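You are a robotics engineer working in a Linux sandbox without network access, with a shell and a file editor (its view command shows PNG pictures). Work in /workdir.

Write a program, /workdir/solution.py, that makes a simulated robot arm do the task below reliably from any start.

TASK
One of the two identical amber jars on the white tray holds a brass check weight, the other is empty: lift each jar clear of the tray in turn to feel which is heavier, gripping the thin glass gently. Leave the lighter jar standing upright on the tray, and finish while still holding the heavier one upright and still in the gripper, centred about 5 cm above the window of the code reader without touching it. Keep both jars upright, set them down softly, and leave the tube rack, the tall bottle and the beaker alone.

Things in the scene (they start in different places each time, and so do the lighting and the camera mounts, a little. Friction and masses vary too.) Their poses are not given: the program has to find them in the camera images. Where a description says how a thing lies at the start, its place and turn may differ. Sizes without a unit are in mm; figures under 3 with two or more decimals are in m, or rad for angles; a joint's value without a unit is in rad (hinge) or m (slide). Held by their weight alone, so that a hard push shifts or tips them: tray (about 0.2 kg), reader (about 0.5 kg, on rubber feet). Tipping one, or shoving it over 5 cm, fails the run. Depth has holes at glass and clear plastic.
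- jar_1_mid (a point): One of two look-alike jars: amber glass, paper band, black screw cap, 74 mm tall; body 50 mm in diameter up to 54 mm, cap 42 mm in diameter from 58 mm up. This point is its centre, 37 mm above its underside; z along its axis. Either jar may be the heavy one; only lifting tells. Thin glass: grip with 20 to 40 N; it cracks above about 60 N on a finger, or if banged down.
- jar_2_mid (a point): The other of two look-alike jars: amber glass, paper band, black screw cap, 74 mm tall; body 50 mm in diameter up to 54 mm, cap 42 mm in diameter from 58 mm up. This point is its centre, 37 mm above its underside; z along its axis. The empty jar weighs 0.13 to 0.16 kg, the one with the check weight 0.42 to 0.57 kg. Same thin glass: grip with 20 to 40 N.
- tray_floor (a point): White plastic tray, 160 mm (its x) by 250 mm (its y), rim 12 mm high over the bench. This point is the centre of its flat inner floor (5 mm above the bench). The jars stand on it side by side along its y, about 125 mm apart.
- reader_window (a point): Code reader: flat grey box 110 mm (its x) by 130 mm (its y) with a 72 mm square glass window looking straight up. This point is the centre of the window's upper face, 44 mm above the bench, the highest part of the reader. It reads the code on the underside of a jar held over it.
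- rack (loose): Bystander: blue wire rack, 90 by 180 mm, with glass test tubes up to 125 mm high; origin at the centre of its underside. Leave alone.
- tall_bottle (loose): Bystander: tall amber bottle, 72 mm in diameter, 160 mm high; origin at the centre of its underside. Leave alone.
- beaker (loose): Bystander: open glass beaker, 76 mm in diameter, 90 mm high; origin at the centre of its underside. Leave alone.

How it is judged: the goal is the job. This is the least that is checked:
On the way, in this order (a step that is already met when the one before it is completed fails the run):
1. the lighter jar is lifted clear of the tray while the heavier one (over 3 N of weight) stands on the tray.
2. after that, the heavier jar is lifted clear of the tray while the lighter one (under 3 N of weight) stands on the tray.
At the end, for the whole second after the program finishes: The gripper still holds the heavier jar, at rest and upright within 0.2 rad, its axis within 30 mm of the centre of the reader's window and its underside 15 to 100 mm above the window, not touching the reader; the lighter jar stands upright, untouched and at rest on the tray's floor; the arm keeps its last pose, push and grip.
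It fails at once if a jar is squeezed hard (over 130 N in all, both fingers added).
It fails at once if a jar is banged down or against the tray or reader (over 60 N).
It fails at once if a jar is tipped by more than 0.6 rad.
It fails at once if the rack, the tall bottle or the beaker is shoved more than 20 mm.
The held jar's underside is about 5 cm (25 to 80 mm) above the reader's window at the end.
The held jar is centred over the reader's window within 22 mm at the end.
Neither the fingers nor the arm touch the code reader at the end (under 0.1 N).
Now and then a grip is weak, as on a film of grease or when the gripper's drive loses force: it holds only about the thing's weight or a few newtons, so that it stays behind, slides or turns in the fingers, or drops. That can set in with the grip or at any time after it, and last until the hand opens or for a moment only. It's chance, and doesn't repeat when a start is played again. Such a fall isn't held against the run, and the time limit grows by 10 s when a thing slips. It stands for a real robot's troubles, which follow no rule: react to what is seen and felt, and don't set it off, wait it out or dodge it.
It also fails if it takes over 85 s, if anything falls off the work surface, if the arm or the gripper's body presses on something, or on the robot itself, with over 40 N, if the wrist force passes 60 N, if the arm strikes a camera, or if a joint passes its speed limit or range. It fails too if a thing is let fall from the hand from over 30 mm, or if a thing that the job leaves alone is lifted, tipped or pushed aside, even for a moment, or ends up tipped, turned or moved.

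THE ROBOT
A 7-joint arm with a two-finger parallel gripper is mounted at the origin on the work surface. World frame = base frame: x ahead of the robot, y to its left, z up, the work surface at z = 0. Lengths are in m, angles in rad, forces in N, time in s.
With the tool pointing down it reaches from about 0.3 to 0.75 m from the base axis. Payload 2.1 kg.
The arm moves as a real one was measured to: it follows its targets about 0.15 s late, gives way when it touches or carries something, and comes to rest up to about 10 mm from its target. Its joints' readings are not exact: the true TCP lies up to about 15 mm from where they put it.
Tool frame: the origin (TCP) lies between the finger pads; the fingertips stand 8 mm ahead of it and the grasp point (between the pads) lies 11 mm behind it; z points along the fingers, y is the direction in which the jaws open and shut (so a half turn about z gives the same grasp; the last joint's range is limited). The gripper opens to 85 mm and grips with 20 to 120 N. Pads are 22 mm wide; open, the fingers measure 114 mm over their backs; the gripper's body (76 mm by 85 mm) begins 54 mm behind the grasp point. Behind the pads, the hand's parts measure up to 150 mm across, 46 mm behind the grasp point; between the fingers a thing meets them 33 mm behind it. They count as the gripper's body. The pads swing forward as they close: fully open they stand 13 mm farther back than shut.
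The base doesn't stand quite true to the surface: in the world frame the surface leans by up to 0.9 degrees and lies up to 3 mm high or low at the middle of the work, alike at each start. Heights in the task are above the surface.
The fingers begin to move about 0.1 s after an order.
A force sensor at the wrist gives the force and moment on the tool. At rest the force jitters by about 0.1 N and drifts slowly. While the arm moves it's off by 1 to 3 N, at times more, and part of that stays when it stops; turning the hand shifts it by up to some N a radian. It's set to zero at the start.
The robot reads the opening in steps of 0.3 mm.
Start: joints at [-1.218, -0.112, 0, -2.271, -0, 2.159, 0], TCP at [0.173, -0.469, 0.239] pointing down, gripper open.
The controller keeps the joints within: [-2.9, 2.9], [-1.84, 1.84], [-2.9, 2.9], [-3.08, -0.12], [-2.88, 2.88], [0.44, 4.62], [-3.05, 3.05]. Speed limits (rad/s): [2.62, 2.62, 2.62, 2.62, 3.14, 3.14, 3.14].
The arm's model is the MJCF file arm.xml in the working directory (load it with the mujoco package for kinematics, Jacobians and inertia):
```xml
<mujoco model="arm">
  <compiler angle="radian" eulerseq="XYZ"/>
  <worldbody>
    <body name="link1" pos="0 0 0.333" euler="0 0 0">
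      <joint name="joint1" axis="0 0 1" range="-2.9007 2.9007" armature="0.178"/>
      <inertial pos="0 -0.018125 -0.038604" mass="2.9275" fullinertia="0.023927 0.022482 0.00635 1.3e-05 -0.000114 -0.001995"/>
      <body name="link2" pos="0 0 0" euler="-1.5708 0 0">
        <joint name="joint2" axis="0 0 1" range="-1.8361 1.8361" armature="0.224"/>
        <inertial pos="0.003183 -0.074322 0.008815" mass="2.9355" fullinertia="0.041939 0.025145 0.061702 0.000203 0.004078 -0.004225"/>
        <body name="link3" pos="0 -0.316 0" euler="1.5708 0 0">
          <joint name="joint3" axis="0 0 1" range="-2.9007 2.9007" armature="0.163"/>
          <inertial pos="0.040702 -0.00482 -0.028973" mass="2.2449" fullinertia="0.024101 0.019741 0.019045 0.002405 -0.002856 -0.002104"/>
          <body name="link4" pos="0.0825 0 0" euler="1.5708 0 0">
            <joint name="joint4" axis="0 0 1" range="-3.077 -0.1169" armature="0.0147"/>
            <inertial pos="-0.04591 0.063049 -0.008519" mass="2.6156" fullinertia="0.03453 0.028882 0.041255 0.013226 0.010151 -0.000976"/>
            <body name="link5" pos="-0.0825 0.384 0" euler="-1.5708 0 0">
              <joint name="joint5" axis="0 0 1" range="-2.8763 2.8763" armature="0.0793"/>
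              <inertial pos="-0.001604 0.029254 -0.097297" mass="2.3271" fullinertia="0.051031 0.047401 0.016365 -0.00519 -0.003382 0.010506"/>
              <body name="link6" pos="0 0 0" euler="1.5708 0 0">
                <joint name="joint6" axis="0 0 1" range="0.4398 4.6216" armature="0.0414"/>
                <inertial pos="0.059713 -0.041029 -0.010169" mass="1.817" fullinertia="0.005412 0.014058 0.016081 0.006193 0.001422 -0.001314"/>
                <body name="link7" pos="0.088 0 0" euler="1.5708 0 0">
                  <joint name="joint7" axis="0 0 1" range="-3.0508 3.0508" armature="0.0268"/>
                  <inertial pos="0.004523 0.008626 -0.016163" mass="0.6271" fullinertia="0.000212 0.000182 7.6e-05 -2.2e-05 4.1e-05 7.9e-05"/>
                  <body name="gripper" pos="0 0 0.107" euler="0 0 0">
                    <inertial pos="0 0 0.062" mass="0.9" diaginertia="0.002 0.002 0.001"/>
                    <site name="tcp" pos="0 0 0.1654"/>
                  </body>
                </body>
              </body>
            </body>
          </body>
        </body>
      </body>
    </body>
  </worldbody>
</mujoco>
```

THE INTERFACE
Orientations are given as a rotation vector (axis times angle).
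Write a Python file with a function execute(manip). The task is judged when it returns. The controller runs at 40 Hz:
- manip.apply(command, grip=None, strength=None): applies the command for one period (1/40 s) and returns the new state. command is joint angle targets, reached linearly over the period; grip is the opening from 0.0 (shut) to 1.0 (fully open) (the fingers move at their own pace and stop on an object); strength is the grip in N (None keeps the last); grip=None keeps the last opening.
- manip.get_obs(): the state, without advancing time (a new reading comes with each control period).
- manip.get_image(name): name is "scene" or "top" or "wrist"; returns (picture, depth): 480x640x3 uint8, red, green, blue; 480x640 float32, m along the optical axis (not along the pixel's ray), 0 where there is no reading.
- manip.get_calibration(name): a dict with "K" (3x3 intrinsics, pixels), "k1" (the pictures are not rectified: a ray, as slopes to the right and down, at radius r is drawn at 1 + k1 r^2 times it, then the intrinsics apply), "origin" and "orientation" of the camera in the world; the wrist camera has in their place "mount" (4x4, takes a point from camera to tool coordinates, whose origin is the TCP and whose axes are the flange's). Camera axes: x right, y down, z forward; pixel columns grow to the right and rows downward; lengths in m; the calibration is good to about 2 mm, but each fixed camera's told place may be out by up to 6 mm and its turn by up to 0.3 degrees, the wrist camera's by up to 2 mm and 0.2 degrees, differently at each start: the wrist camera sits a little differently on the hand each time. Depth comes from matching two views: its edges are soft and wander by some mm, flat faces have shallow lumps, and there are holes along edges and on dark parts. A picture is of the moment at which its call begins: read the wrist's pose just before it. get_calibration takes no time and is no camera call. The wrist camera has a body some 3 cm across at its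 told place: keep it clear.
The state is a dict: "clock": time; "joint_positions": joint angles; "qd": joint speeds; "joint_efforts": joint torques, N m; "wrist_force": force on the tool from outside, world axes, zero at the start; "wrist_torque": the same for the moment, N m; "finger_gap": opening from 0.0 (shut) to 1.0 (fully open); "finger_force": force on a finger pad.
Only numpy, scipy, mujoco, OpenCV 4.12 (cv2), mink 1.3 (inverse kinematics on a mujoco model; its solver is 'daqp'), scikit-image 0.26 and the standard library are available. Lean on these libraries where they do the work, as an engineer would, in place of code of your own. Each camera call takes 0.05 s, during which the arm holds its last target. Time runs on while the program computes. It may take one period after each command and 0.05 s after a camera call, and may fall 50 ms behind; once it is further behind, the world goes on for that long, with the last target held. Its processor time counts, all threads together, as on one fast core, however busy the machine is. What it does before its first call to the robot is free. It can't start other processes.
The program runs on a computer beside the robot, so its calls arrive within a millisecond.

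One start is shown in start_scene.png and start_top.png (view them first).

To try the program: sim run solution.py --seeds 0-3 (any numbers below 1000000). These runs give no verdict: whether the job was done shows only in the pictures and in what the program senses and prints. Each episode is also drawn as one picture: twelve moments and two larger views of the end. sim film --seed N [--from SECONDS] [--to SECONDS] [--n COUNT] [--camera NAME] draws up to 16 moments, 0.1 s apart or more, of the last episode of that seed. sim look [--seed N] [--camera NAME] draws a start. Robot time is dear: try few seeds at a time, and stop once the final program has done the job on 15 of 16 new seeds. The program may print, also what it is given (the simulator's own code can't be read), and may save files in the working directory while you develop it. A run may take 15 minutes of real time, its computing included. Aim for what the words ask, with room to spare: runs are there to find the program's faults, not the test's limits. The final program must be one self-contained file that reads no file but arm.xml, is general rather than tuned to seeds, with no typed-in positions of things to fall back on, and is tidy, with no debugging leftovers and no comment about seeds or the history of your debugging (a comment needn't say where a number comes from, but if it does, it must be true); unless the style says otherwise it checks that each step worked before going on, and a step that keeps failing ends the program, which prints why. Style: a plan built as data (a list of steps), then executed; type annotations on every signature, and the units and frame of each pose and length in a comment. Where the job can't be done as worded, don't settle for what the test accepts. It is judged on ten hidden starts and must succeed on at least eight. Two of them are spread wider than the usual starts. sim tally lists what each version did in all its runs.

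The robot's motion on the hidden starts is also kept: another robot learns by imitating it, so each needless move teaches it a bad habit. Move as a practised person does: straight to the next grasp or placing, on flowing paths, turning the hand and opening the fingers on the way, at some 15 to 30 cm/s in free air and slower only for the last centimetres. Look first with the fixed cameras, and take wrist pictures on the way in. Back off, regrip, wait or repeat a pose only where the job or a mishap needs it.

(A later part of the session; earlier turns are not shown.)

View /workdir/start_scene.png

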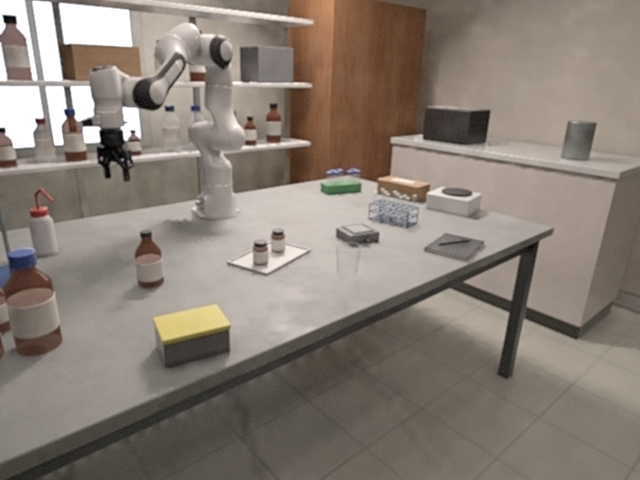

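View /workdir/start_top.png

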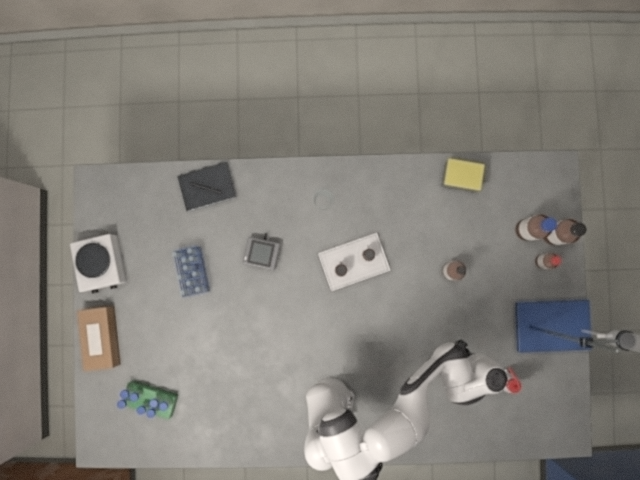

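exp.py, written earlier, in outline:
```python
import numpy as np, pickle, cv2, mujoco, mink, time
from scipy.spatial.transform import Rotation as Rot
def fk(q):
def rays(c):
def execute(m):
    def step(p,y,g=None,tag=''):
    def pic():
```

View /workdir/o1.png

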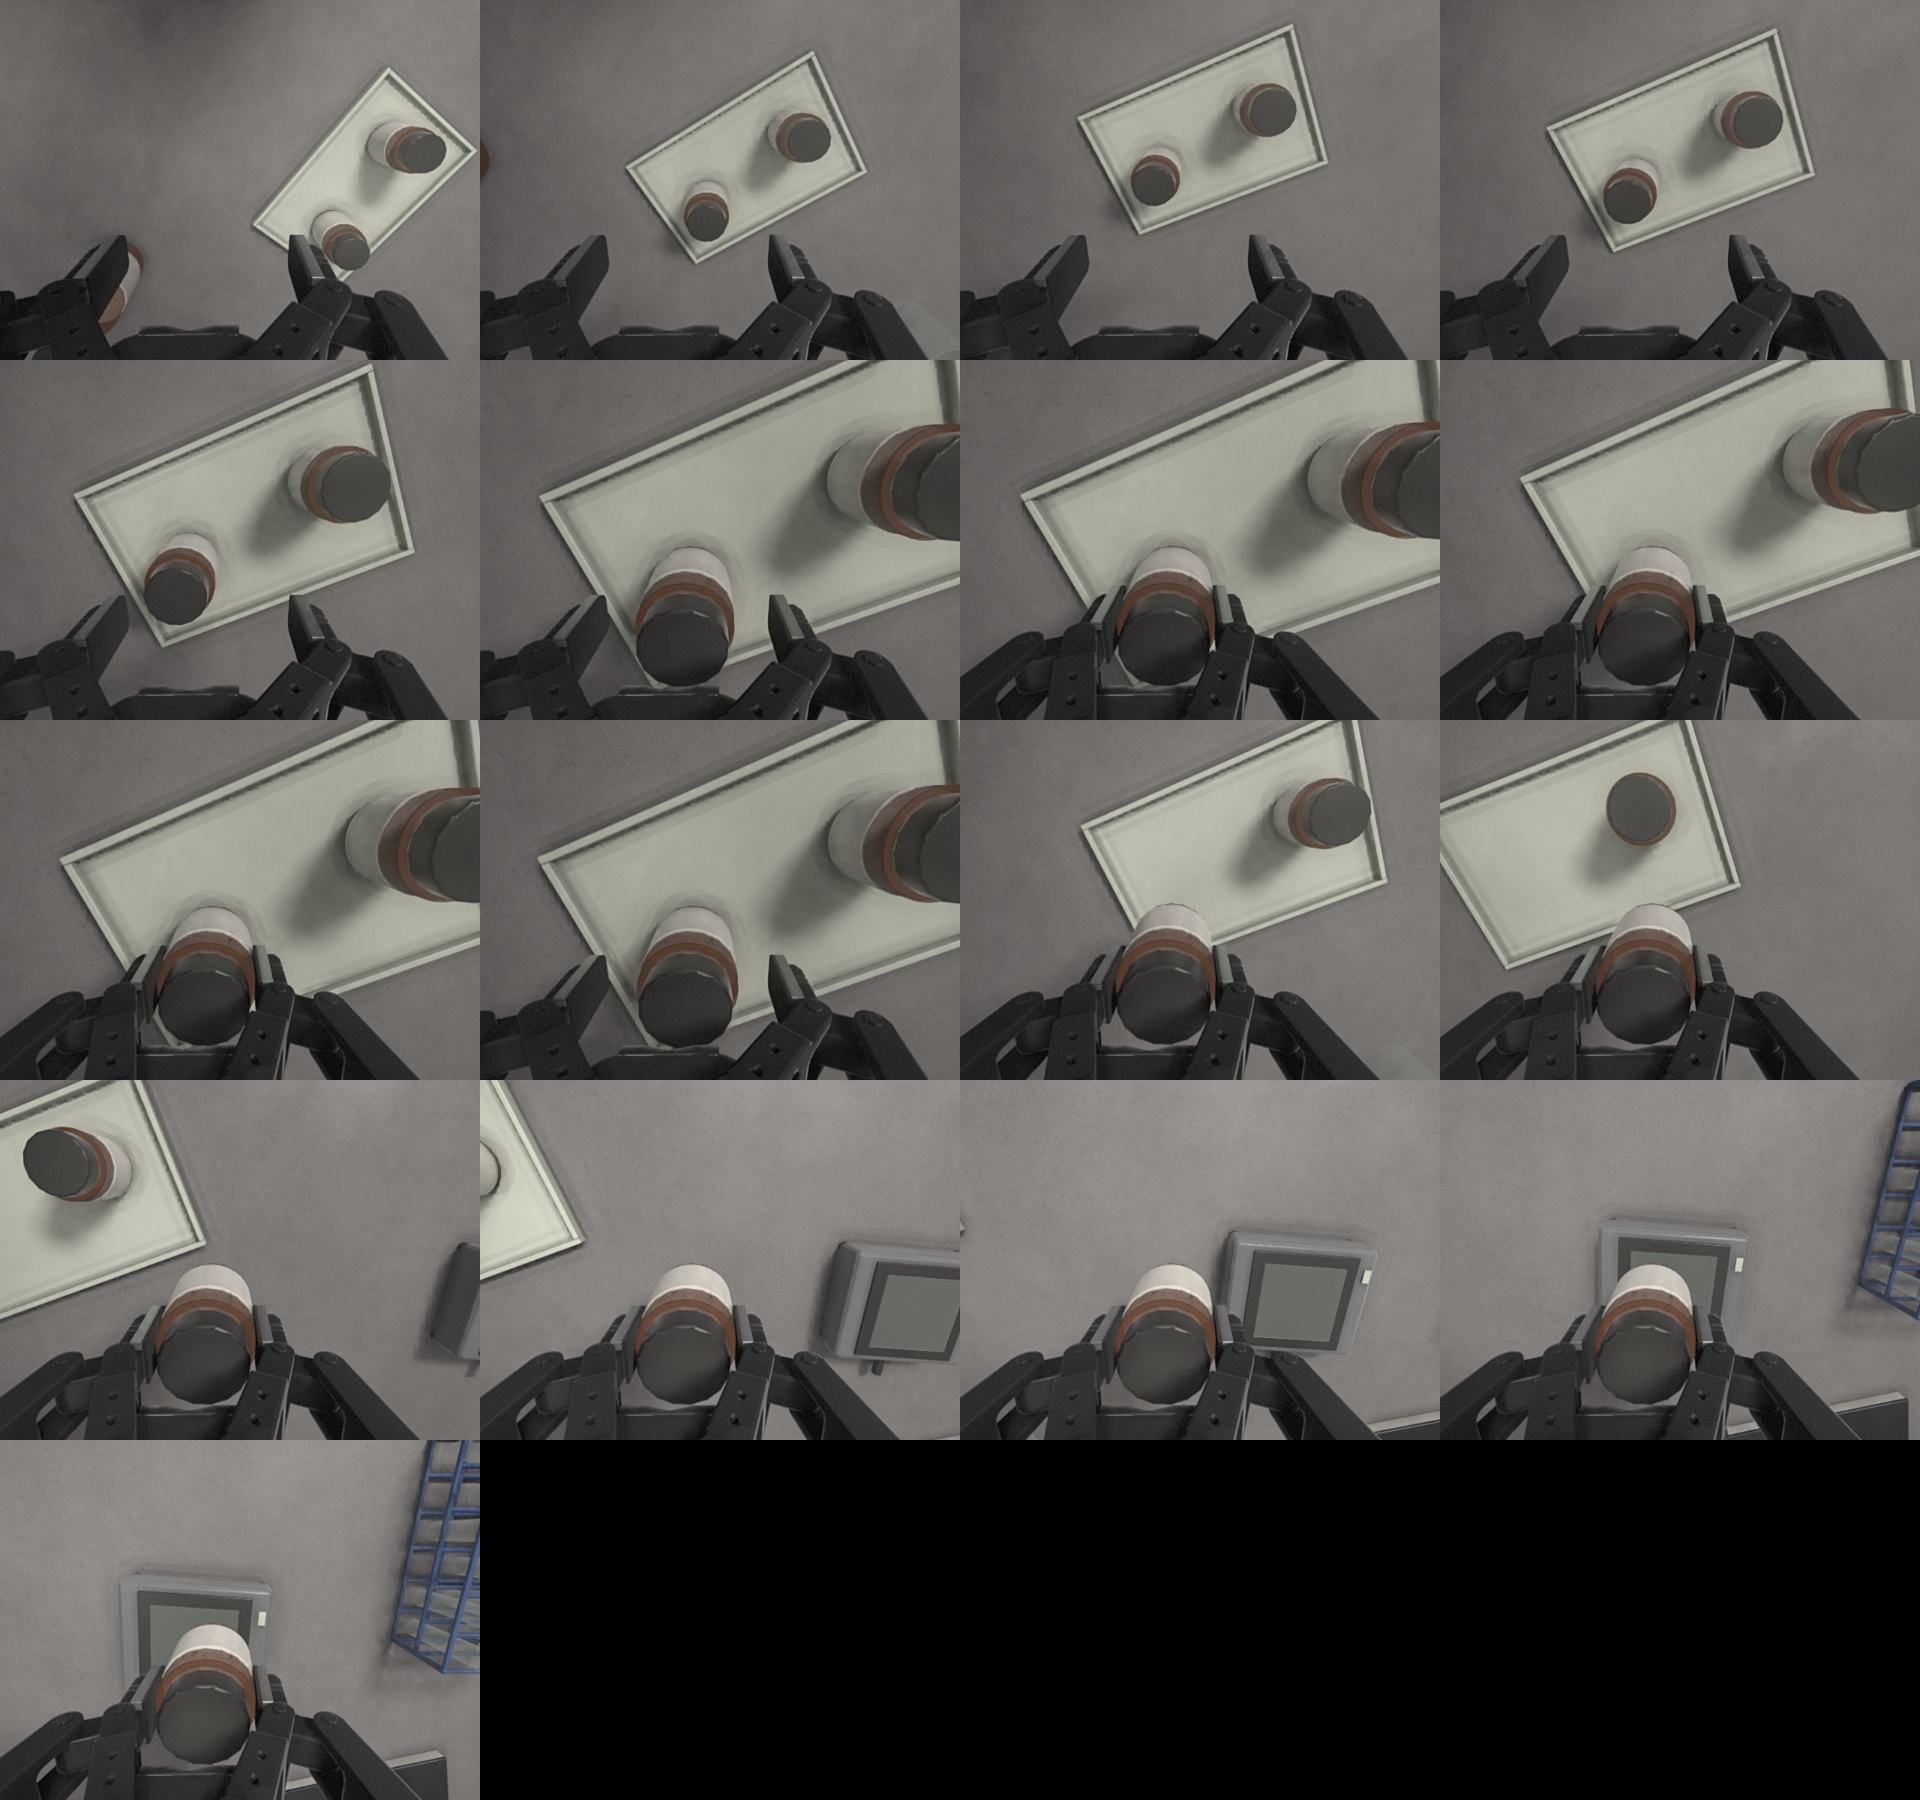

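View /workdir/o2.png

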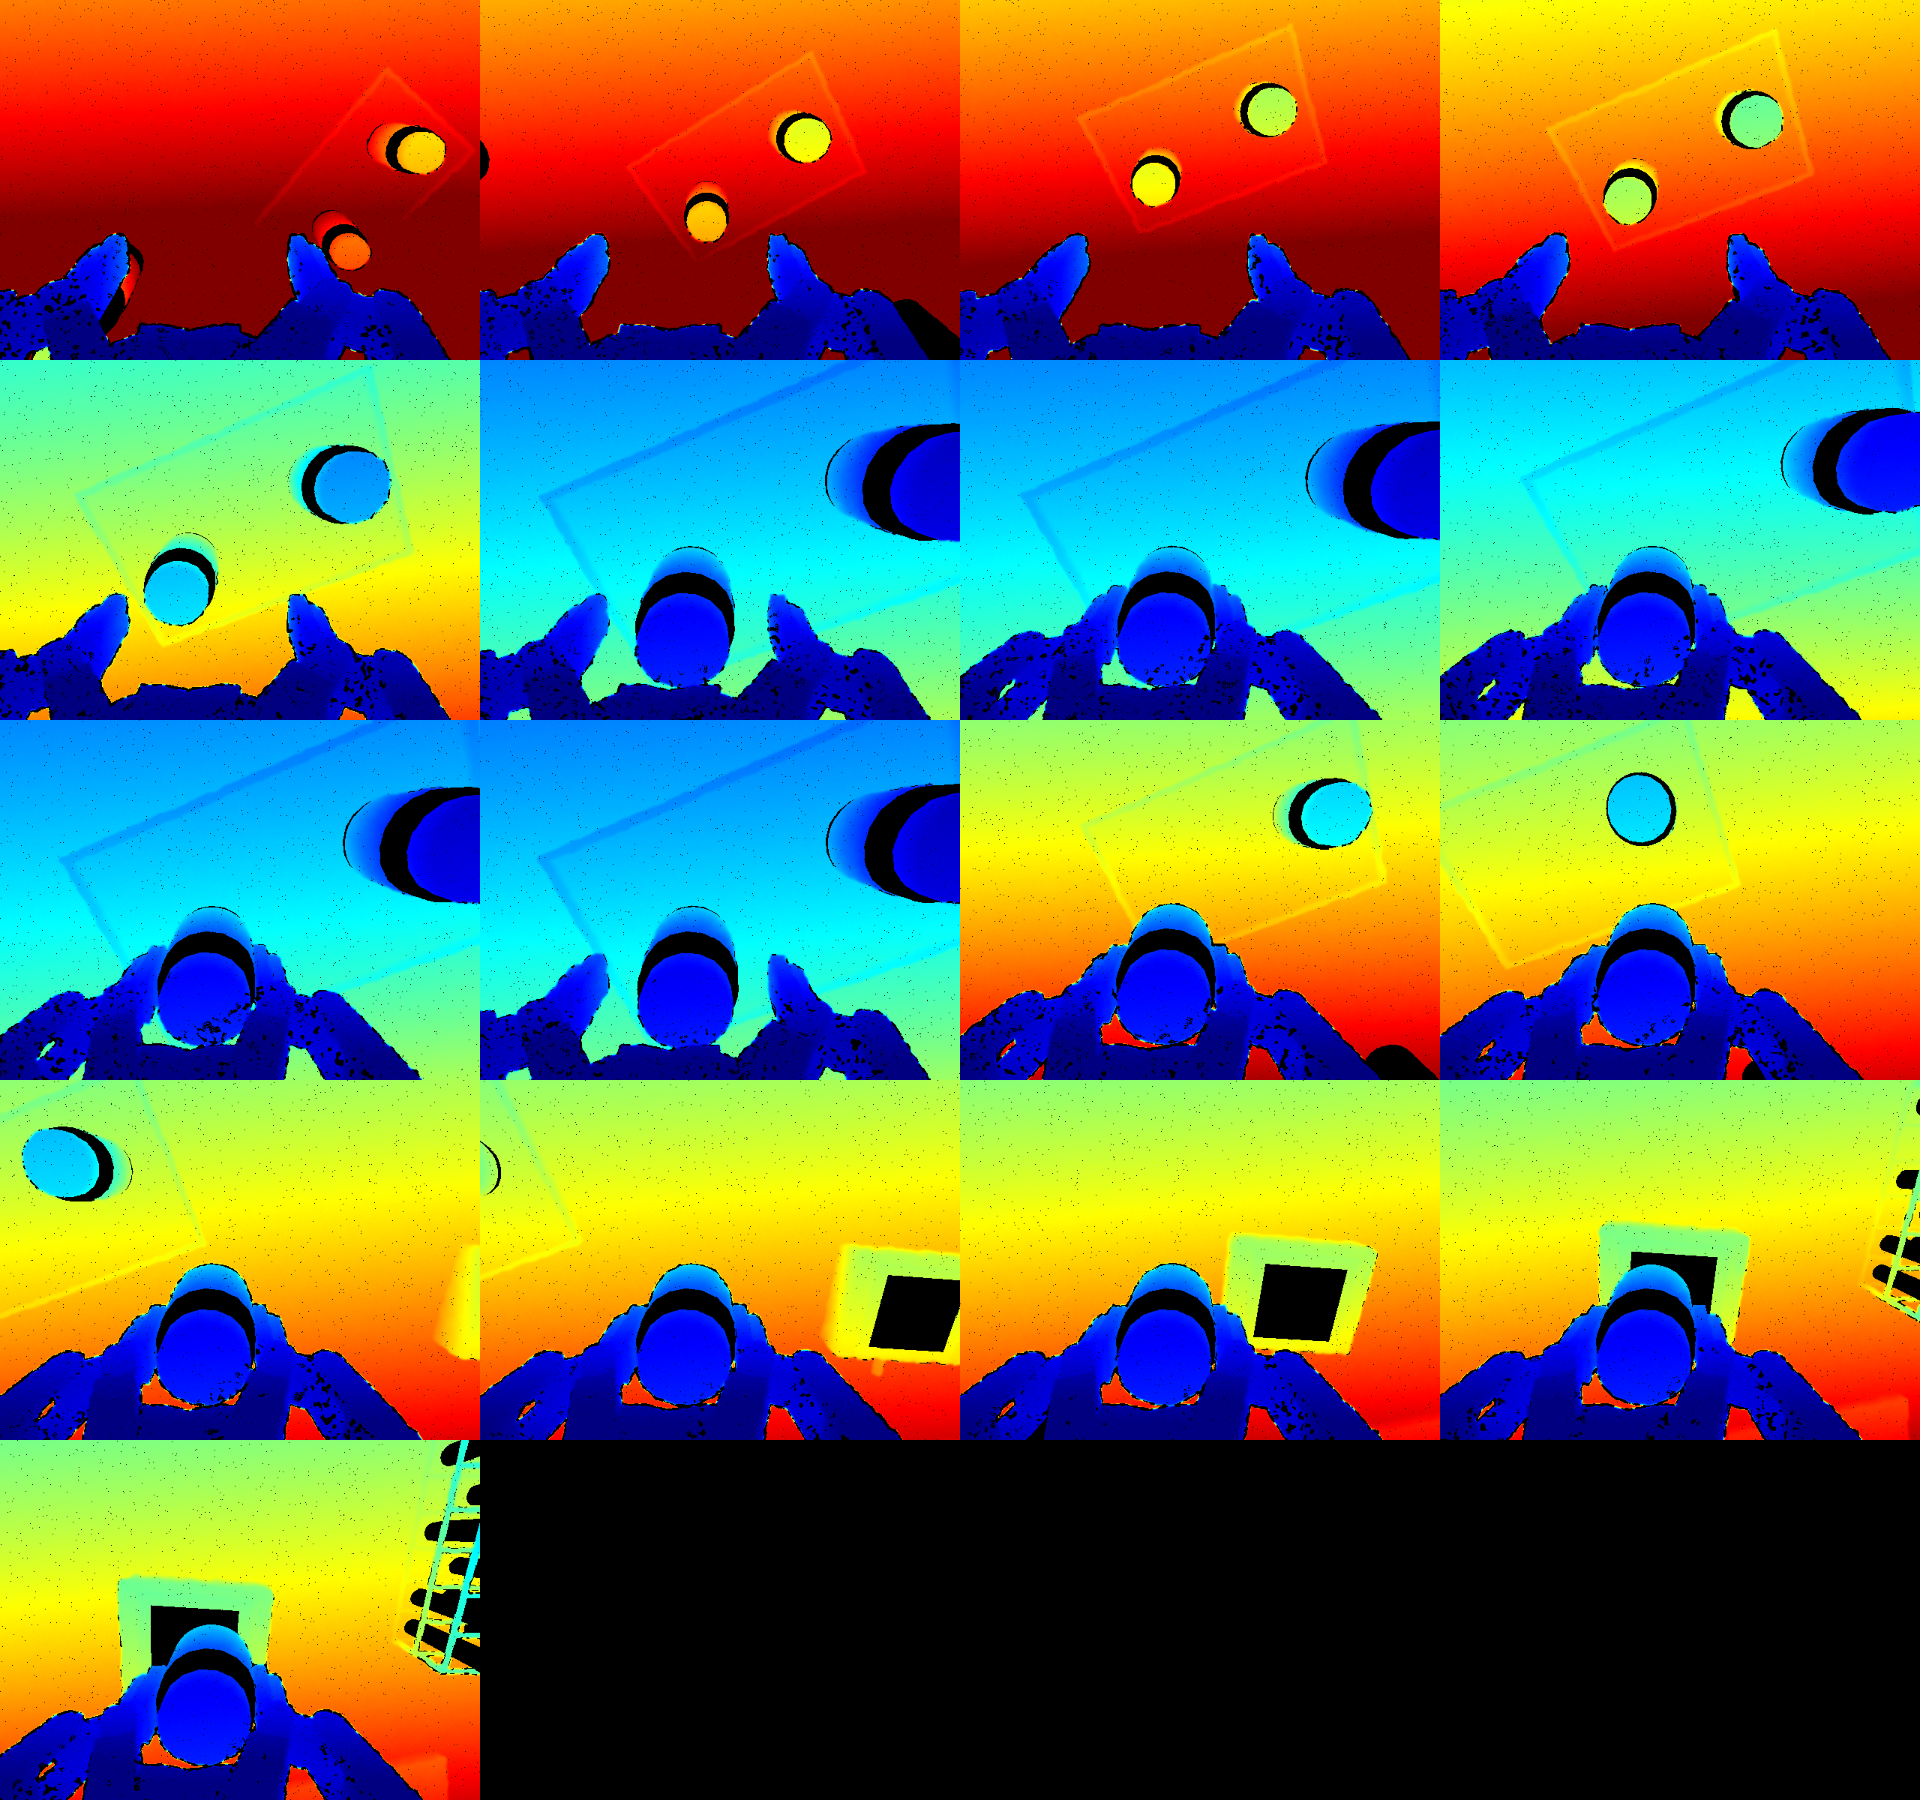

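```bash
cd /workdir; cat > surr.py <<'E'
import pickle,numpy as np,mujoco
from scipy.optimize import least_squares
from exp import fk
class Sur:
    def __init__(s,p,q0):
        s.m=mujoco.MjModel.from_xml_path('arm.xml');s.m.opt.gravity[:]=0;s.m.opt.timestep=.0025
        s.m.dof_frictionloss[:]=abs(p[:7]);s.m.dof_solimp[:,:2]=.9999;s.m.dof_solref[:,0]=.005
        s.m.dof_damping[:]=np.array([4,6,5,5,3,2,1])*p[7];s.p=p
        s.d=mujoco.MjData(s.m);s.d.qpos[:]=q0;s.last=q0.copy();s.f=q0.copy();s.load=0;mujoco.mj_forward(s.m,s.d);s.J=np.zeros((6,7))
    def run(s,q,n=10):
        p=s.p
        mujoco.mj_jacSite(s.m,s.d,s.J[:3],s.J[3:],0);J=s.J
        K=np.diag([40,30,50,25,35,25,10.])*p[8]+J.T@np.diag([750*p[9]]*3+[15*p[10]]*3)@J;C=J.T@np.diag([37]*3+[2]*3)@J*p[11]
        for i in range(n):
            t=s.last+(q-s.last)*(i+1)/n;s.f+=(t-s.f)*min(1,.0025/abs(p[12]))
            s.d.qfrc_applied[:]=K@(s.f-s.d.qpos)-C@s.d.qvel-J[2]*s.load;mujoco.mj_step(s.m,s.d)
        s.last=q.copy();return s.d.qpos.copy()
if __name__=='__main__':
    L=pickle.load(open('data/exp.pkl','rb'))['log'];L=[l for l in L if l[0]['clock']<6.9]
    def res(p):
        s=Sur(p,L[0][1]);t=L[0][0]['clock']-.025;r=[]
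        for o,q,_,_ in L:
            for _ in range(round((o['clock']-t)/.025)-1):s.run(s.last)
            t=o['clock'];x=s.run(q);r.append(np.r_[(x-o['joint_positions'])*.3,fk(x)[:3,3]-fk(o['joint_positions'])[:3,3]])
        return np.ravel(r)*1e3
    p=np.array([1,1,.8,1,.5,.4,.3,1,1,1,1,1,.03])
    r=least_squares(res,p,diff_step=.02,max_nfev=25,x_scale=p);print(r.x,r.fun.reshape(-1,10).std(0));np.save('data/p.npy',r.x)
    L=pickle.load(open('data/exp.pkl','rb'))['log']
    t=np.array([l[0]['clock'] for l in L]);x=np.array([fk(l[0]['joint_positions'])[:3,3] for l in L]);c=np.array([l[2] for l in L])
    v=np.gradient(x,t,axis=0);a=np.gradient(v,t,axis=0)
    for k in range(3):
        A=np.c_[v[:,k],a[:,k],np.tanh(v[:,k]/.005),t>8.3,t*0+1];co=np.linalg.lstsq(A,(c-x)[:,k],rcond=None)[0];print(co,np.std(A@co-(c-x)[:,k]))
E
time python surr.py
```

```text
[1.66179682 0.76996474 1.0459773  0.51575564 1.1971201  1.37651989
 0.31894133 1.60071903 1.34677204 0.71380005 0.29532774 0.46540901
 0.0652502 ] [0.88427171 0.90279345 0.50170701 0.91531279 0.03101084 0.92691012
 0.17792276 1.29634777 0.95774638 1.25863456]
[ 0.1357944   0.00682902 -0.00049967 -0.00219112  0.00397962] 0.0037889642576554297
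[ 0.13568664  0.01140204  0.00086246  0.0018453  -0.00309844] 0.002762989560065633
[ 1.45232038e-01  1.40615404e-02  2.20022412e-04  4.21577552e-03
 -1.70312723e-05] 0.0039582778527252165

real	0m17.719s
user	0m20.154s
sys	0m0.385s
```

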